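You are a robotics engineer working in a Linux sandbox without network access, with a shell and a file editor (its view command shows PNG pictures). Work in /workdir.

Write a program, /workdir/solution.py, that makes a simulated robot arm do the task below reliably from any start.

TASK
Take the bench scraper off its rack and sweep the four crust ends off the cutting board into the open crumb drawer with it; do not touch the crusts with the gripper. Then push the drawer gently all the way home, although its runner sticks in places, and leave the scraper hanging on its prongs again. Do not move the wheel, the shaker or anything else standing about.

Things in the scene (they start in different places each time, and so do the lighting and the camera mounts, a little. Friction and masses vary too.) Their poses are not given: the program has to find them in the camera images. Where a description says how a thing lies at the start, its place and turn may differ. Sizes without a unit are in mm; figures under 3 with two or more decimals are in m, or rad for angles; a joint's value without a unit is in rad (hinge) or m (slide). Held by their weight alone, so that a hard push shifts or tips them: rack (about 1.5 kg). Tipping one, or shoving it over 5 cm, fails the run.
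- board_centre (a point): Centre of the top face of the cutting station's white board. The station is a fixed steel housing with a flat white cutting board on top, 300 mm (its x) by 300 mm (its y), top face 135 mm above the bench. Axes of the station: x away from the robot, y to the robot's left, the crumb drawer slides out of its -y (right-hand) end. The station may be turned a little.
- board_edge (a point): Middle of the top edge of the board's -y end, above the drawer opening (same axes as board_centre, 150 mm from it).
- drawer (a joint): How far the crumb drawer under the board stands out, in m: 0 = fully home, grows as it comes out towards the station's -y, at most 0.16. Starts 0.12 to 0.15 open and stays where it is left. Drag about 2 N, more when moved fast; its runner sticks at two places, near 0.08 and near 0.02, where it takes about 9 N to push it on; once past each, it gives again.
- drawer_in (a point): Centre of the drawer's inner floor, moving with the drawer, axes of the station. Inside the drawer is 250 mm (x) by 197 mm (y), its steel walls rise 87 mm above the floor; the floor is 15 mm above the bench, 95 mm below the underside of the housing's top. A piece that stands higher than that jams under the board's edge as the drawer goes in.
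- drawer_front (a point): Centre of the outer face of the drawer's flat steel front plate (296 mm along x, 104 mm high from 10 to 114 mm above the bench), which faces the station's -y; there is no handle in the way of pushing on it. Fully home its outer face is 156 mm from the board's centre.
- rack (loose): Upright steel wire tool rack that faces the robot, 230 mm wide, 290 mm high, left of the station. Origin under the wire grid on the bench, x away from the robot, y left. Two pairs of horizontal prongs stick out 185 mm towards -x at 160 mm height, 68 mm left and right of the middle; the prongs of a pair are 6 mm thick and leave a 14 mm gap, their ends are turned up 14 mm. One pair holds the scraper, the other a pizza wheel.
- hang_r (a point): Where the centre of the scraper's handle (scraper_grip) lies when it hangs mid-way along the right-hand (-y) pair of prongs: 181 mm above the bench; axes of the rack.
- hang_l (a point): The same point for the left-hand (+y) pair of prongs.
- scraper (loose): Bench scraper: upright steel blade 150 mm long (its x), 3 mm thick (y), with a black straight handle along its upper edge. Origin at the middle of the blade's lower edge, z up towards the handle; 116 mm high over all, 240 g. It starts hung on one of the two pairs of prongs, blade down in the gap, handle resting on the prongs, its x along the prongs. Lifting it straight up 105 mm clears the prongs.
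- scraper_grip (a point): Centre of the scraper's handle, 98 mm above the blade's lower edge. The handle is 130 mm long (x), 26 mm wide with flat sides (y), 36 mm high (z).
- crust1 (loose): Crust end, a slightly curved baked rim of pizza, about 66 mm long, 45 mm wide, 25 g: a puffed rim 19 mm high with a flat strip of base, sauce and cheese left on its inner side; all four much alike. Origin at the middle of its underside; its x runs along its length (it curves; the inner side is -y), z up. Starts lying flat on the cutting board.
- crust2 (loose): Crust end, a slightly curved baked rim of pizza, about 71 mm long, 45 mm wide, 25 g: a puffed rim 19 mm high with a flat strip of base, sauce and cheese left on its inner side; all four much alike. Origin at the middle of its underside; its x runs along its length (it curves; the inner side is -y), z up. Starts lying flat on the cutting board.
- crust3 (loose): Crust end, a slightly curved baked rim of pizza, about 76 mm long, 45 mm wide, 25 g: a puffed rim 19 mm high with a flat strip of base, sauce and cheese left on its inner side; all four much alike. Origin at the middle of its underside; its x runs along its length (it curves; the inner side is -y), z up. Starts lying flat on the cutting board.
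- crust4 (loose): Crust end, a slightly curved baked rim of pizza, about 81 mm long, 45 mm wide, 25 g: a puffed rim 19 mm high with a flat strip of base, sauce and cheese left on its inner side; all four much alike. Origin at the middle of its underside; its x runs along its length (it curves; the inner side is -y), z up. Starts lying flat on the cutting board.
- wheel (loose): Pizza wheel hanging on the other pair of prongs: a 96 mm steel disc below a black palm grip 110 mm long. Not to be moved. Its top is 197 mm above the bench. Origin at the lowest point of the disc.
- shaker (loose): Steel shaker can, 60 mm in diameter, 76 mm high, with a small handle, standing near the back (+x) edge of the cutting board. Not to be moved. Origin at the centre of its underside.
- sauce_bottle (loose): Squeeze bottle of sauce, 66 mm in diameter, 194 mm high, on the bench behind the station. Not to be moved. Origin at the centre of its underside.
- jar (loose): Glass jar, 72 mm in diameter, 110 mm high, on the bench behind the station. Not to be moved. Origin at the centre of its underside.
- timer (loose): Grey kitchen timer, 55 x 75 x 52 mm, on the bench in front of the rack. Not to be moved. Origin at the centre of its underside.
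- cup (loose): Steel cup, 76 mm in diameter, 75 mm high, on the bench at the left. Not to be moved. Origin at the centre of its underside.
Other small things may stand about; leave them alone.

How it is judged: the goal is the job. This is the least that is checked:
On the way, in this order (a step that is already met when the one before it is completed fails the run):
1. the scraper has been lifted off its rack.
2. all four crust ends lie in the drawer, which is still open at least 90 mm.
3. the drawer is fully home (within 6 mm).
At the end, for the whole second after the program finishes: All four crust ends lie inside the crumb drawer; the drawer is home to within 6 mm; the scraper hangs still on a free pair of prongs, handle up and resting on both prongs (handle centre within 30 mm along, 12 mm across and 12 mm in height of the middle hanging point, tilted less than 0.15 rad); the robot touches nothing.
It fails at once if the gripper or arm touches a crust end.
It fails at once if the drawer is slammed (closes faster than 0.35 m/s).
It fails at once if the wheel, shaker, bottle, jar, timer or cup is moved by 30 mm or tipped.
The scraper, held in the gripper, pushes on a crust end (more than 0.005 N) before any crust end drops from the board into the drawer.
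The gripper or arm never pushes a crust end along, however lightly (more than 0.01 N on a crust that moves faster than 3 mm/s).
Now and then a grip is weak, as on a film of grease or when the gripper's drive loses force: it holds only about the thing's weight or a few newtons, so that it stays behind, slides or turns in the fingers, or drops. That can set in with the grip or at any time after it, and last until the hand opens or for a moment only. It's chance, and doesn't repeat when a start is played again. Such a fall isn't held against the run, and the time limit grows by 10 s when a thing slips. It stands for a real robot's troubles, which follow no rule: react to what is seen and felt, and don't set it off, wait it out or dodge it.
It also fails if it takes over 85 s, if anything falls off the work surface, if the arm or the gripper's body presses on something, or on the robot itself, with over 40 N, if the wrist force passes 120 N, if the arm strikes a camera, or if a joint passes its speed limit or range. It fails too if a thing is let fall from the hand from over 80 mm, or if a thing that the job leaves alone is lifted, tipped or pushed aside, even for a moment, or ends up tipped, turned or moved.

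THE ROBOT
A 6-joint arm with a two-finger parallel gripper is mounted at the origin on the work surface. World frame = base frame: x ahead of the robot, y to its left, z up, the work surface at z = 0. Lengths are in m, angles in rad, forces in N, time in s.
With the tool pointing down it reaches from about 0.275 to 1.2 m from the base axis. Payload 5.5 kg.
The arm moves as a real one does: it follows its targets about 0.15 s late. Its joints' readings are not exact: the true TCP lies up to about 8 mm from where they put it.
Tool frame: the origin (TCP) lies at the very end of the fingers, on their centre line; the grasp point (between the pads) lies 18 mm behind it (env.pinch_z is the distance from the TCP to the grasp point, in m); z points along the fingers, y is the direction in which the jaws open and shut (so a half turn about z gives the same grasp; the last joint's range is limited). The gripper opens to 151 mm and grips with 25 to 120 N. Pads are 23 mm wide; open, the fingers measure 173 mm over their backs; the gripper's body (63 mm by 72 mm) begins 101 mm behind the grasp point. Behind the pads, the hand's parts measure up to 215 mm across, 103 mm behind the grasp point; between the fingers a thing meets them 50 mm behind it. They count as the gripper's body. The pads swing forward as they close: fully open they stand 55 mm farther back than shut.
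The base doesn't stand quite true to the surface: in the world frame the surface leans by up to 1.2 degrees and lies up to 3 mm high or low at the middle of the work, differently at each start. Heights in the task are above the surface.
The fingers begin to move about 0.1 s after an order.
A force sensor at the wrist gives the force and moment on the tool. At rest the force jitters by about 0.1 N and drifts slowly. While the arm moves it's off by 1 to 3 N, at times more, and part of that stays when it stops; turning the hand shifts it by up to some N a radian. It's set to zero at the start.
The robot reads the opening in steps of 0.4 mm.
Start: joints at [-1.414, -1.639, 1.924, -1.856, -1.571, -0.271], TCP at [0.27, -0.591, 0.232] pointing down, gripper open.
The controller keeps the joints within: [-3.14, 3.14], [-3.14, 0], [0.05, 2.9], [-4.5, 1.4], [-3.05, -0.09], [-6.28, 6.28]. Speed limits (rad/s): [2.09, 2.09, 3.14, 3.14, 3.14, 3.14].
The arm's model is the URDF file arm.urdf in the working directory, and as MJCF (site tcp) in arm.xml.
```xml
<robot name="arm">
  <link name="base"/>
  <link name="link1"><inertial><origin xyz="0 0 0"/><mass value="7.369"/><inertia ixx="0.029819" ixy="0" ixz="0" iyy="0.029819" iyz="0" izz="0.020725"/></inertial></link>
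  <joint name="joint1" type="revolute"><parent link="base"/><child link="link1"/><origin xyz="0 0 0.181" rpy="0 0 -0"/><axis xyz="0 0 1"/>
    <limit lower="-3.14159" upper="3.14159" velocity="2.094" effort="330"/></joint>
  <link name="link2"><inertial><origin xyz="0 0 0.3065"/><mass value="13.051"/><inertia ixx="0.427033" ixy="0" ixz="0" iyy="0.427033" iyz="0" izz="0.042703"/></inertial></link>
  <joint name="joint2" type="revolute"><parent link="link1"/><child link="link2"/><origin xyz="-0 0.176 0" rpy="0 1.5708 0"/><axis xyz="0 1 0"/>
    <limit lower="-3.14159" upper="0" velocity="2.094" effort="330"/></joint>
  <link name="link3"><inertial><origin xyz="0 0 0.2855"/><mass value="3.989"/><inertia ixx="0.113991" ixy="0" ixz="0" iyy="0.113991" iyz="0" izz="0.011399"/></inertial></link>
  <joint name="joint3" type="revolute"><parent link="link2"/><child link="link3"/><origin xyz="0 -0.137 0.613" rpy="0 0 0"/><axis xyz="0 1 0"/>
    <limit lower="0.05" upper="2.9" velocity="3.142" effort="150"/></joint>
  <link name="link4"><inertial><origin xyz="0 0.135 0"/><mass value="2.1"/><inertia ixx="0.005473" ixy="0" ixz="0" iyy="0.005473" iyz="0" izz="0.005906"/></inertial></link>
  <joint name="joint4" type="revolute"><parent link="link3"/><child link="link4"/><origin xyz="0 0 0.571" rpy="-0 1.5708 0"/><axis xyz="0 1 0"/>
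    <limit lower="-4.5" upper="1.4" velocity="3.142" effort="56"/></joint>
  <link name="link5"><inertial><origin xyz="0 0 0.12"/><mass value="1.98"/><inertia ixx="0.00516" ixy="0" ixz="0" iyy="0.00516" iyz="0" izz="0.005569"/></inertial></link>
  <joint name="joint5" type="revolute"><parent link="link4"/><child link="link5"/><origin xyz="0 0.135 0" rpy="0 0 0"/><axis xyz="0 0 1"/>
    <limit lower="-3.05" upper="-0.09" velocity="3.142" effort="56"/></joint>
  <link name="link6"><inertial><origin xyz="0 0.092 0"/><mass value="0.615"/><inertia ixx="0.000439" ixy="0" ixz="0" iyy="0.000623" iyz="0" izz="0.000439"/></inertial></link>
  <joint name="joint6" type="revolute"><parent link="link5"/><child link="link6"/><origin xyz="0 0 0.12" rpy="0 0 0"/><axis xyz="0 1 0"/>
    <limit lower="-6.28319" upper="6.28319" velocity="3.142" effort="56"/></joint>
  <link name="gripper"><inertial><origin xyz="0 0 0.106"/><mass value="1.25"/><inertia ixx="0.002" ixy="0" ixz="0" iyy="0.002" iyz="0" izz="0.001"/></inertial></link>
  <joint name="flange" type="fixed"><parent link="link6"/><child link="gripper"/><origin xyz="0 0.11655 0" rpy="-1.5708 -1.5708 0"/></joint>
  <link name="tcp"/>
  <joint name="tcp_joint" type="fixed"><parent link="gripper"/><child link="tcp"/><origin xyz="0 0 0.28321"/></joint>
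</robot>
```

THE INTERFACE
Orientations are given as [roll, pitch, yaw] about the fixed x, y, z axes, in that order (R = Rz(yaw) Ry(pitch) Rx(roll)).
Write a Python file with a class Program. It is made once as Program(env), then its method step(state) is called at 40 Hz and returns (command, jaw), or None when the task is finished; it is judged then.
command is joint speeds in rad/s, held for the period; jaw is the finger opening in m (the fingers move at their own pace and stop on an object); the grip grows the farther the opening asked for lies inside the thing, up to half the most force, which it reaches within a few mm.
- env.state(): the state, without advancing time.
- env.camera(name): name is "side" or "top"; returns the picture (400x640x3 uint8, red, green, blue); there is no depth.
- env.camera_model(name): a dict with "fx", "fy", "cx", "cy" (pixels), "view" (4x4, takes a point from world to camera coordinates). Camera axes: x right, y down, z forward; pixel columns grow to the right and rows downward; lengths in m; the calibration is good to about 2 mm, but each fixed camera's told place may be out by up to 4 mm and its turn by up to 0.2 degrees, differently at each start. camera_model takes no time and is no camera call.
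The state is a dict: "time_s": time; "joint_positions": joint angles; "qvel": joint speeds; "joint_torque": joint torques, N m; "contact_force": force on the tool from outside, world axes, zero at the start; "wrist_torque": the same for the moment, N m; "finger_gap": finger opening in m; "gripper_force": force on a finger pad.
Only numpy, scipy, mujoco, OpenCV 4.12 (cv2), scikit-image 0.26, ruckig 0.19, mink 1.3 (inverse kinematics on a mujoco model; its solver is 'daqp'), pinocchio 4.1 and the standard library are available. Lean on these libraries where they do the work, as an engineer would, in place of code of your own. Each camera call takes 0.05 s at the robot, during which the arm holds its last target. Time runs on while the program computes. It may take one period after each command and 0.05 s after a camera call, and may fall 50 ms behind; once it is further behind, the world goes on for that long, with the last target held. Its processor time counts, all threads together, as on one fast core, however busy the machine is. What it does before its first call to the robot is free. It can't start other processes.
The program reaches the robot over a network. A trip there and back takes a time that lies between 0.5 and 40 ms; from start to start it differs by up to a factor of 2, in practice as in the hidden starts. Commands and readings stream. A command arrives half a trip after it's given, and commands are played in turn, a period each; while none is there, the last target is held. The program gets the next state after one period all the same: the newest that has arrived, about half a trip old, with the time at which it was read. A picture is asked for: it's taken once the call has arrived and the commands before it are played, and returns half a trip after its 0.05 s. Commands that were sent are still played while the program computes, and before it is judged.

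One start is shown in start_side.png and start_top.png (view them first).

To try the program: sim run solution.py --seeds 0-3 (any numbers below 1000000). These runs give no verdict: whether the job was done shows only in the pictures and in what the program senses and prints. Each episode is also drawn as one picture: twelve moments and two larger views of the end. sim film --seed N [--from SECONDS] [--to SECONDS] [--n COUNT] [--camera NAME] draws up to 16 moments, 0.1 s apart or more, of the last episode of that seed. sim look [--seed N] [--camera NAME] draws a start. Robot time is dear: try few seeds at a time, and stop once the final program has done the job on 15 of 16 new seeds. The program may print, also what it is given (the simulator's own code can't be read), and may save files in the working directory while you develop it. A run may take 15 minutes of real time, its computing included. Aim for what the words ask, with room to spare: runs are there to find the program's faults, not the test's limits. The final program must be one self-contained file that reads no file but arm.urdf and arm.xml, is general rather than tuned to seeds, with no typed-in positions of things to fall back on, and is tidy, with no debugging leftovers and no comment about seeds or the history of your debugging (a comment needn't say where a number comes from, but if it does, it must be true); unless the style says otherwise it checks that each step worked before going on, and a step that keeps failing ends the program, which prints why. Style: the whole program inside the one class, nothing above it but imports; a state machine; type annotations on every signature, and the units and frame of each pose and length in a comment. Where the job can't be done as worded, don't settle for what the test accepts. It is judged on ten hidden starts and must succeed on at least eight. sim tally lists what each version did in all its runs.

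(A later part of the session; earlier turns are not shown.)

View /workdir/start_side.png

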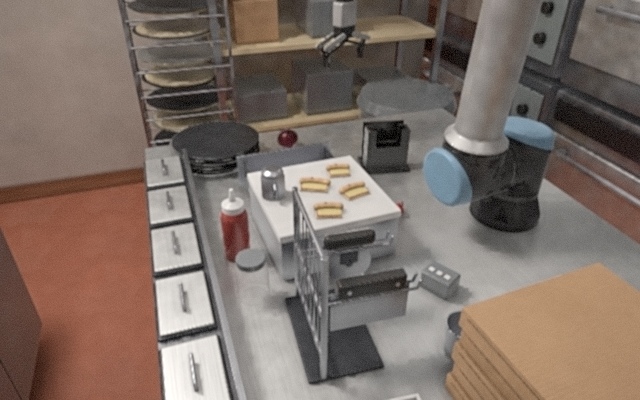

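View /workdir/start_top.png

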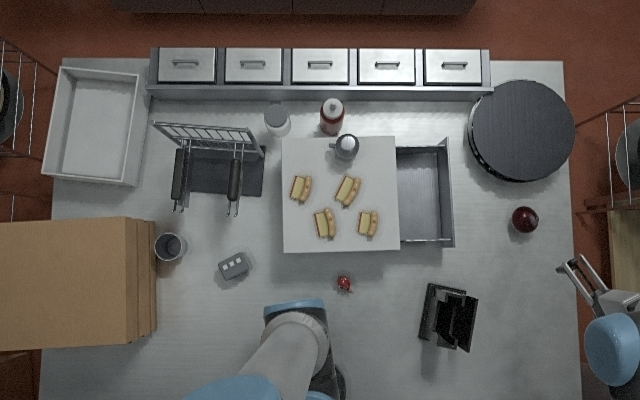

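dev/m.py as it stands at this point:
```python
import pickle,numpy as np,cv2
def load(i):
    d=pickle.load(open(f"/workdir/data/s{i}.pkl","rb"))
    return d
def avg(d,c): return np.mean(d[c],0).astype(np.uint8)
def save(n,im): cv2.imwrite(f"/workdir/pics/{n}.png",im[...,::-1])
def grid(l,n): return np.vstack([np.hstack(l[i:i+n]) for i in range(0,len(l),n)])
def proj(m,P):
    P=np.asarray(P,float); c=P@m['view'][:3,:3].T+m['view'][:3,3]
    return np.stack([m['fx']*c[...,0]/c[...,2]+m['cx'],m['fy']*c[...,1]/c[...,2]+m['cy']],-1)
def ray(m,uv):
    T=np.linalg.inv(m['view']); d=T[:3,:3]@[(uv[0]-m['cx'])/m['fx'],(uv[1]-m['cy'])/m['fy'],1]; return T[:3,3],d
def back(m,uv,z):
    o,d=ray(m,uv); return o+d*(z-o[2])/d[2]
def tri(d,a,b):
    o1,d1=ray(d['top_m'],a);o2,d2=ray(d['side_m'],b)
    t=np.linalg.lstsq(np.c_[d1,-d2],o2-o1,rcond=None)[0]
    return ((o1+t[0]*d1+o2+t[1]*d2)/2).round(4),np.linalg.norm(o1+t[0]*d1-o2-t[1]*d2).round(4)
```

```bash
cd /workdir/dev; cat > v.py <<'E'
from m import *
import itertools,time
from scipy import ndimage, optimize
def view(d,c):
    rgb=np.mean(d[c][:3],0).astype(np.float32)
    log=np.log(rgb+8); g=log.mean(2)
    def grad(a,s):
        a=cv2.GaussianBlur(a,(0,0),s); return np.dstack([cv2.Sobel(a,cv2.CV_32F,1,0,scale=1/8),cv2.Sobel(a,cv2.CV_32F,0,1,scale=1/8)])*s*2.5
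    warm=(log[...,0]+log[...,1])/2-log[...,2]
    return dict(d[c+'_m'],rgb=rgb,grey=g,warm=warm,fine=grad(g,.8),coarse=grad(g,2.0),wg=grad(warm,1.5))
def place(poses,pts):
    p=np.atleast_2d(poses)[:,None,:]; c,s=np.cos(p[...,3]),np.sin(p[...,3])
    return np.stack([p[...,0]+c*pts[:,0]-s*pts[:,1],p[...,1]+s*pts[:,0]+c*pts[:,1],p[...,2]+pts[:,2]],-1)
def box(lo,hi): return np.array(list(itertools.product(*zip(lo,hi))),float)
def outline(v,pose,pts,step=.006):
    uv=proj(v,place(pose,pts)[0]).astype(np.float32)
    ring=pts[cv2.convexHull(uv,returnPoints=False).ravel()]
    ring=np.vstack([ring,ring[:1]]); s=np.r_[0,np.cumsum(np.linalg.norm(np.diff(ring,axis=0),axis=1))]
    t=np.arange(0,s[-1],step)
    return np.column_stack([np.interp(t,s,c) for c in ring.T])
def sample(im,uv):
    return cv2.remap(im,uv.astype(np.float32),None,cv2.INTER_LINEAR)
def edges(v,key,poses,ring):
    uv=proj(v,place(poses,ring)); t=np.roll(uv,-1,1)-np.roll(uv,1,1); t/=np.linalg.norm(t,axis=-1,keepdims=True)+1e-9
    g=sample(v[key],uv); return g[...,0]*t[...,1]-g[...,1]*t[...,0]
def search(score,pose,span,step):
    ax=[np.arange(-round(a/b),round(a/b)+1)*b if a else [0.] for a,b in zip(span,step)]
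    P=pose+np.stack(np.meshgrid(*ax,indexing='ij'),-1).reshape(-1,4)
    s=np.concatenate([score(P[i:i+4000]) for i in range(0,len(P),4000)]); k=s.argmax(); return P[k],s[k]
def refine(score,pose):
    for st in (.002,.0007):
        pose,s=search(score,pose,(3*st,3*st,0,24*st),(st,st,1,8*st))
    return pose,s
def crusts(v):
    r=v['rgb']; 
    m=((v['warm']-np.median(v['warm'])>.25)&(r[...,1]>.62*r[...,0])).astype(np.uint8)
    m=cv2.morphologyEx(m,cv2.MORPH_CLOSE,np.ones((3,3)))
    n,l,st,c=cv2.connectedComponentsWithStats(m)
    return [(np.array([back(v,p,.143) for p in np.argwhere(l==i)[:,::-1]]),st[i,4]) for i in range(1,n) if 120<st[i,4]<1200 and 200<c[i,0]<450]
def draw(im,v,pose,ring,col,k=3):
    for p in proj(v,place(pose,ring)[0]): cv2.circle(im,tuple(((p+.5)*k-.5).round().astype(int)),1,col,-1)
BOARD=box((-.15,-.15,0),(.15,.15,0)); FOOT=box((-.12,-.115,0),(.03,.115,.006)); HANDLE=box((-.065,-.013,-.018),(.065,.013,.018))
a=np.linspace(0,2*np.pi,24,endpoint=False)
CAN=np.vstack([np.c_[r*np.cos(a),r*np.sin(a),a*0+z] for r,z in((.03,0),(.03,.06),(.02,.076))])
def dark(v,key,ring,k=.25): return lambda P: np.tanh(edges(v,key,P,ring)/k).mean(1)
if __name__=='__main__':
  A=[];B=[]
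  for i in range(16):
    d=load(i); t0=time.time(); T=view(d,'top'); S=view(d,'side')
    cr=crusts(T); c=np.mean([p.mean(0) for p,_ in cr],0)
    pose=np.array([c[0],c[1],.135,0]); ring=outline(T,pose,BOARD,.012)
    sc=lambda key:lambda P:(np.tanh(np.abs(edges(T,key,P,ring))/.08)+np.tanh(-edges(T,'wg',P,ring)/.03)).mean(1)
    pose,_=search(sc('coarse'),pose,(.07,.07,0,.24),(.007,.007,1,.04))
    board,bs=refine(sc('fine'),pose)
    R=np.array([[np.cos(board[3]),np.sin(board[3])],[-np.sin(board[3]),np.cos(board[3])]])
    loc=[(p[:,:2]-board[:2])@R.T for p,_ in cr]
    pose=np.r_[place(board,np.array([[.115,0,0]]))[0,0],0]; can=outline(T,pose,CAN,.004)
    pose,_=search(dark(T,'coarse',can),pose,(.05,.15,0,0),(.004,.004,1,1))
    sh,ss=pose,_
    pose=np.array([board[0]+.1,board[1]+.38,0,0]); ft=outline(T,pose,FOOT,.012); fs=outline(S,pose,FOOT,.012)
    pose,_=search(dark(T,'coarse',ft),pose,(.14,.14,0,.3),(.01,.01,1,.06))
    pose,_=search(dark(T,'coarse',ft),pose,(.012,.012,0,.06),(.004,.004,1,.02))
    rt,r1=refine(dark(T,'fine',ft),pose)
    pose,_=search(dark(S,'coarse',fs),rt,(.02,.02,0,.04),(.004,.004,1,.02))
    rs,r2=refine(dark(S,'fine',fs),pose)
    H=[]
    for side in(-1,1):
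        o=[]
        for v,r in((T,rt),(S,rs)):
            pose=np.r_[place(r,np.array([[-.095,side*.068,.181]]))[0,0],rt[3]]; h=outline(v,pose,HANDLE,.004)
            pose,_=search(dark(v,'fine',h),pose,(.024,.01,0,0),(.002,.002,1,1))
            o.append(refine(dark(v,'fine',h),pose)+(h,))
        hub=sample(S['grey'],proj(S,place(o[1][0],np.array([[x,0,z] for x in(-.01,0,.01) for z in(-.055,-.05,-.045)])))).mean()-sample(S['grey'],proj(S,place(o[1][0],np.array([[x,0,z] for x in(-.036,-.03,.03,.036) for z in(-.055,-.05,-.045)])))).mean()
        H.append((o,hub))
    k=int(H[1][1]>H[0][1]); o=H[k][0]
    Rr=np.array([[np.cos(rt[3]),np.sin(rt[3])],[-np.sin(rt[3]),np.cos(rt[3])]])
    print(i,'t%.2f'%(time.time()-t0),'board',board.round(3),round(bs,2),'shk',(R@(sh[:2]-board[:2])).round(3),round(ss,2),'rack',rt.round(3),(rs-rt).round(3),round(r1,2),round(r2,2))
    print('    ',[(round(o[0][1],2),round(o[1][1],2),round(h,2)) for o,h in H],k,'rel',(Rr@(o[0][0][:2]-rt[:2])).round(4),(o[0][0][3]-rt[3]).round(3),(o[1][0]-o[0][0]).round(3),tri(d,proj(T,o[0][0][:3]),proj(S,o[1][0][:3])))
    print('    ',[(l.mean(0).round(3).tolist(),l[:,0].min().round(3).item(),l[:,0].max().round(3).item(),l[:,1].max().round(3).item(),len(l)) for l in sorted(loc,key=lambda l:l[:,0].mean())])
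    im=cv2.resize(T['rgb'].astype(np.uint8),None,fx=3,fy=3); draw(im,T,board,ring,(255,0,0)); draw(im,T,sh,can,(255,0,0)); draw(im,T,rt,ft,(255,0,0)); draw(im,T,o[0][0],o[0][2],(0,255,0)); A.append(im[350:850,400:1400])
    im=cv2.resize(S['rgb'].astype(np.uint8),None,fx=3,fy=3); draw(im,S,rs,fs,(255,0,0)); draw(im,S,o[1][0],o[1][2],(0,255,0)); B.append(im[600:1200,800:1300])
  save('a',grid(A[:8],2)); save('c',grid(A[8:],2)); save('b',grid(B[:12],4))
E
python v.py | sed 's/np.float32//g;s/np.float64//g'
```

View /workdir/pics/a.png

View /workdir/pics/b.png

```text
0 t0.44 board [ 0.54  -0.117  0.135 -0.096] 1.12 shk [0.114 0.008] 0.69 rack [0.677 0.299 0.    0.058] [-0.007 -0.007  0.     0.006] 0.71 0.62
     [((0.6), (0.41), (-0.04)), ((0.8), (0.47), (0.03))] 1 rel [-0.0937  0.0672] 0.006 [-0.008 -0.011  0.    -0.006] (array([0.5769, 0.3579, 0.1904]), (0.0023))
     [([-0.088, 0.053], -0.124, -0.052, 0.083, 468), ([-0.085, -0.078], -0.115, -0.053, -0.048, 372), ([-0.0, -0.015], -0.032, 0.034, 0.011, 421), ([0.013, 0.101], -0.017, 0.044, 0.124, 389)]
1 t0.44 board [ 0.521 -0.106  0.135  0.09 ] 1.45 shk [0.119 0.088] 0.75 rack [ 0.654  0.221  0.    -0.031] [ 0.001 -0.004  0.     0.006] 0.77 0.62
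     [((0.41), (0.57), (-0.04)), ((0.6), (0.4), (-0.38))] 0 rel [-0.0785 -0.0621] 0.048 [-0.012 -0.013  0.     0.017] (array([0.5693, 0.1608, 0.1913]), (0.0058))
     [([-0.086, -0.081], -0.117, -0.055, -0.054, 366), ([-0.079, 0.042], -0.112, -0.047, 0.074, 385), ([0.006, -0.019], -0.027, 0.043, 0.006, 445), ([0.024, 0.097], -0.01, 0.057, 0.125, 406), ([0.488, 0.038], 0.468, 0.529, 0.159, 220)]
2 t0.37 board [ 0.508 -0.145  0.135 -0.08 ] 1.51 shk [0.113 0.024] 0.69 rack [ 0.656  0.258  0.    -0.114] [-0.003 -0.002  0.    -0.004] 0.81 0.66
     [((0.58), (0.41), (-0.22)), ((0.84), (0.45), (0.02))] 1 rel [-0.1033  0.0643] 0.026 [-0.004 -0.004  0.    -0.048] (array([0.5592, 0.3329, 0.1851]), (0.0019))
     [([-0.082, -0.077], -0.116, -0.046, -0.052, 474), ([-0.076, 0.039], -0.107, -0.048, 0.065, 375), ([0.001, 0.088], -0.031, 0.03, 0.113, 388), ([0.011, -0.011], -0.024, 0.045, 0.019, 426)]
3 t0.43 board [ 0.517 -0.117  0.135  0.016] 1.61 shk [0.112 0.052] 0.76 rack [ 0.662  0.274  0.    -0.089] [-0.005 -0.003  0.     0.002] 0.71 0.67
     [((0.47), (0.34), (-0.14)), ((0.81), (0.42), (0.02))] 1 rel [-0.1047  0.0644] 0.026 [ 0.001 -0.004  0.    -0.048] (array([0.5641, 0.3459, 0.1831]), (0.0028))
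     [([-0.083, 0.041], -0.115, -0.052, 0.072, 373), ([-0.082, -0.068], -0.119, -0.046, -0.037, 450), ([0.014, 0.094], -0.021, 0.051, 0.121, 463), ([0.02, -0.023], -0.013, 0.054, 0.008, 410)]
4 t0.41 board [ 0.521 -0.079  0.135 -0.046] 1.46 shk [0.112 0.076] 0.84 rack [ 0.64   0.263  0.    -0.13 ] [-0.001 -0.007  0.     0.026] 0.75 0.72
     [((0.51), (0.55), (-0.28)), ((0.63), (0.48), (0.04))] 1 rel [-0.0976  0.0623] 0.038 [-0.009 -0.01   0.    -0.038] (array([0.5482, 0.3349, 0.1898]), (0.0035))
     [([-0.086, -0.07], -0.12, -0.049, -0.047, 475), ([-0.077, 0.034], -0.106, -0.045, 0.059, 405), ([-0.002, 0.1], -0.037, 0.034, 0.13, 431), ([0.005, -0.01], -0.023, 0.033, 0.011, 351)]
5 t0.35 board [ 0.548 -0.112  0.135 -0.086] 1.38 shk [0.12  0.033] 0.58 rack [ 0.673  0.25   0.    -0.106] [ 0.002 -0.001  0.     0.024] 0.73 0.63
     [((0.49), (0.51), (0.0)), ((0.48), (0.31), (0.08))] 1 rel [-0.0804  0.0575] -0.043 [0.001 0.008 0.    0.001] (array([0.5991, 0.3175, 0.1756]), (0.0024))
     [([-0.084, 0.042], -0.113, -0.054, 0.066, 341), ([-0.074, -0.08], -0.104, -0.044, -0.059, 368), ([0.005, 0.098], -0.027, 0.036, 0.123, 384), ([0.021, -0.014], -0.014, 0.058, 0.016, 419)]
6 t0.44 board [ 0.544 -0.093  0.135 -0.05 ] 1.24 shk [0.11 0.02] 0.77 rack [0.673 0.273 0.    0.086] [ 0.001 -0.009  0.     0.006] 0.8 0.74
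     [((0.57), (0.48), (-0.11)), ((0.52), (0.47), (-0.12))] 0 rel [-0.0931 -0.0695] -0.006 [-0.005 -0.006  0.     0.011] (array([0.5838, 0.1954, 0.186 ]), (0.002))
     [([-0.085, 0.041], -0.119, -0.053, 0.072, 406), ([-0.079, -0.07], -0.117, -0.042, -0.037, 482), ([0.002, -0.016], -0.028, 0.033, 0.011, 373), ([0.01, 0.097], -0.023, 0.044, 0.121, 411), ([0.459, 0.044], 0.444, 0.479, 0.183, 214)]
7 t0.45 board [ 0.541 -0.099  0.135 -0.018] 1.31 shk [0.113 0.096] 0.64 rack [ 0.683  0.287  0.    -0.041] [ 0.001  0.005  0.    -0.008] 0.61 0.41
     [((0.47), (0.45), (-0.17)), ((0.67), (0.61), (0.02))] 1 rel [-0.0979  0.0732] 0.022 [0.005 0.003 0.    0.005] (array([0.5907, 0.3649, 0.1776]), (0.0036))
     [([-0.093, -0.064], -0.125, -0.059, -0.042, 406), ([-0.084, 0.034], -0.113, -0.055, 0.06, 339), ([0.002, -0.025], -0.023, 0.029, -0.004, 297), ([0.012, 0.1], -0.019, 0.043, 0.128, 344)]
8 t0.55 board [ 0.546 -0.104  0.135  0.05 ] 1.5 shk [0.112 0.016] 0.66 rack [ 0.693  0.217  0.    -0.029] [-0.004 -0.001  0.    -0.007] 0.74 0.71
     [((0.47), (0.57), (-0.17)), ((0.6), (0.43), (0.01))] 1 rel [-0.0992  0.0739] 0.016 [-0.001  0.002  0.     0.022] (array([0.5954, 0.294 , 0.18  ]), (0.0016))
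     [([-0.094, 0.038], -0.126, -0.061, 0.07, 419), ([-0.083, -0.071], -0.122, -0.048, -0.039, 479), ([0.001, -0.022], -0.032, 0.037, 0.003, 445), ([0.008, 0.1], -0.024, 0.04, 0.127, 374)]
9 t0.47 board [ 0.549 -0.085  0.135  0.056] 1.12 shk [ 0.11 -0.02] 0.54 rack [0.675 0.327 0.    0.08 ] [-0.001  0.006  0.     0.02 ] 0.77 0.49
     [((0.53), (0.32), (-0.05)), ((0.65), (0.45), (0.0))] 1 rel [-0.0993  0.065 ] 0.01 [-0.004  0.004  0.     0.032] (array([0.5684, 0.3861, 0.18  ]), (0.0058))
     [([-0.082, -0.077], -0.115, -0.049, -0.047, 407), ([-0.075, 0.048], -0.104, -0.048, 0.073, 347), ([0.0, 0.094], -0.036, 0.034, 0.117, 429), ([0.016, -0.006], -0.017, 0.048, 0.022, 360)]
10 t0.43 board [ 0.666 -0.119  0.135 -0.026] 1.03 shk [ 0.089 -0.061] 0.4 rack [0.687 0.257 0.    0.054] [-0.007  0.003  0.     0.029] 0.75 0.57
     [((0.42), (0.35), (0.09)), ((0.58), (0.46), (-0.17))] 0 rel [-0.0809 -0.0661] 0.0 [-0.021 -0.009  0.     0.065] (array([0.601 , 0.1878, 0.1921]), (0.015))
     [([-0.192, 0.042], -0.221, -0.163, 0.069, 339), ([-0.189, -0.077], -0.224, -0.153, -0.047, 445), ([-0.087, -0.023], -0.12, -0.055, 0.004, 411), ([-0.086, 0.089], -0.116, -0.057, 0.111, 367), ([0.358, 0.126], 0.341, 0.383, 0.265, 346), ([0.36, -0.146], 0.354, 0.372, -0.055, 123)]
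11 t0.40 board [ 0.495 -0.138  0.135 -0.096] 1.37 shk [0.157 0.02 ] 0.46 rack [ 0.634  0.258  0.    -0.089] [ 0.011 -0.003  0.    -0.006] 0.73 0.61
     [((0.57), (0.38), (-0.04)), ((0.39), (0.39), (-0.01))] 1 rel [-0.0848  0.0589] -0.01 [0.021 0.021 0.    0.075] (array([0.5617, 0.3287, 0.1606]), (0.0086))
     [([-0.083, -0.065], -0.114, -0.054, -0.041, 382), ([-0.082, 0.036], -0.113, -0.05, 0.066, 348), ([0.002, 0.097], -0.032, 0.036, 0.125, 399), ([0.006, -0.017], -0.03, 0.04, 0.014, 432), ([0.506, 0.092], 0.479, 0.532, 0.357, 407)]
12 t0.41 board [ 0.506 -0.11   0.135 -0.064] 1.0 shk [0.107 0.068] 0.66 rack [ 0.644  0.202  0.    -0.086] [0.001 0.    0.    0.   ] 0.73 0.63
     [((0.49), (0.84), (-0.01)), ((0.63), (0.46), (-0.15))] 0 rel [-0.096 -0.056] 0.065 [-0.003 -0.015  0.    -0.086] (array([0.5437, 0.1528, 0.1906]), (0.003))
     [([-0.077, 0.047], -0.112, -0.046, 0.069, 394), ([-0.077, -0.078], -0.111, -0.046, -0.049, 373), ([0.001, 0.105], -0.027, 0.031, 0.128, 323), ([0.019, -0.007], -0.018, 0.057, 0.02, 410)]
13 t0.38 board [ 0.541 -0.116  0.135 -0.05 ] 1.23 shk [ 0.116 -0.024] 0.6 rack [ 0.653  0.254  0.    -0.115] [-0.005 -0.006  0.    -0.014] 0.66 0.69
     [((0.49), (0.61), (0.07)), ((0.57), (0.47), (0.23))] 1 rel [-0.0835  0.0613] -0.059 [-0.002 -0.006  0.     0.059] (array([0.5771, 0.3228, 0.1852]), (0.0002))
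     [([-0.096, -0.067], -0.125, -0.066, -0.042, 361), ([-0.075, 0.03], -0.108, -0.042, 0.06, 390), ([-0.0, 0.09], -0.032, 0.034, 0.115, 400), ([0.018, -0.007], -0.01, 0.045, 0.017, 317)]
14 t0.43 board [ 0.517 -0.093  0.135 -0.096] 1.07 shk [0.089 0.022] 0.63 rack [ 0.651  0.231  0.    -0.042] [-0.004 -0.001  0.    -0.006] 0.7 0.66
     [((0.5), (0.69), (0.03)), ((0.46), (0.41), (-0.15))] 0 rel [-0.0976 -0.0674] 0.042 [-0.019 -0.007  0.    -0.063] (array([0.5422, 0.1688, 0.1911]), (0.014))
     [([-0.092, -0.07], -0.123, -0.063, -0.046, 315), ([-0.079, 0.04], -0.108, -0.05, 0.064, 299), ([0.019, 0.092], -0.011, 0.052, 0.12, 326), ([0.021, -0.016], -0.006, 0.045, 0.005, 197)]
15 t0.40 board [ 0.552 -0.087  0.135  0.07 ] 1.58 shk [0.112 0.068] 0.85 rack [0.68  0.298 0.    0.046] [ 0.005 -0.007  0.    -0.006] 0.82 0.45
     [((0.51), (0.44), (-0.24)), ((0.48), (0.36), (-0.19))] 1 rel [-0.0874  0.0596] 0.027 [-0.021  0.013  0.     0.038] (array([0.5787, 0.3596, 0.1797]), (0.0247))
     [([-0.097, 0.033], -0.127, -0.069, 0.054, 370), ([-0.083, -0.063], -0.119, -0.045, -0.03, 459), ([-0.001, 0.107], -0.037, 0.033, 0.136, 430), ([0.019, -0.017], -0.011, 0.053, 0.008, 382)]
```

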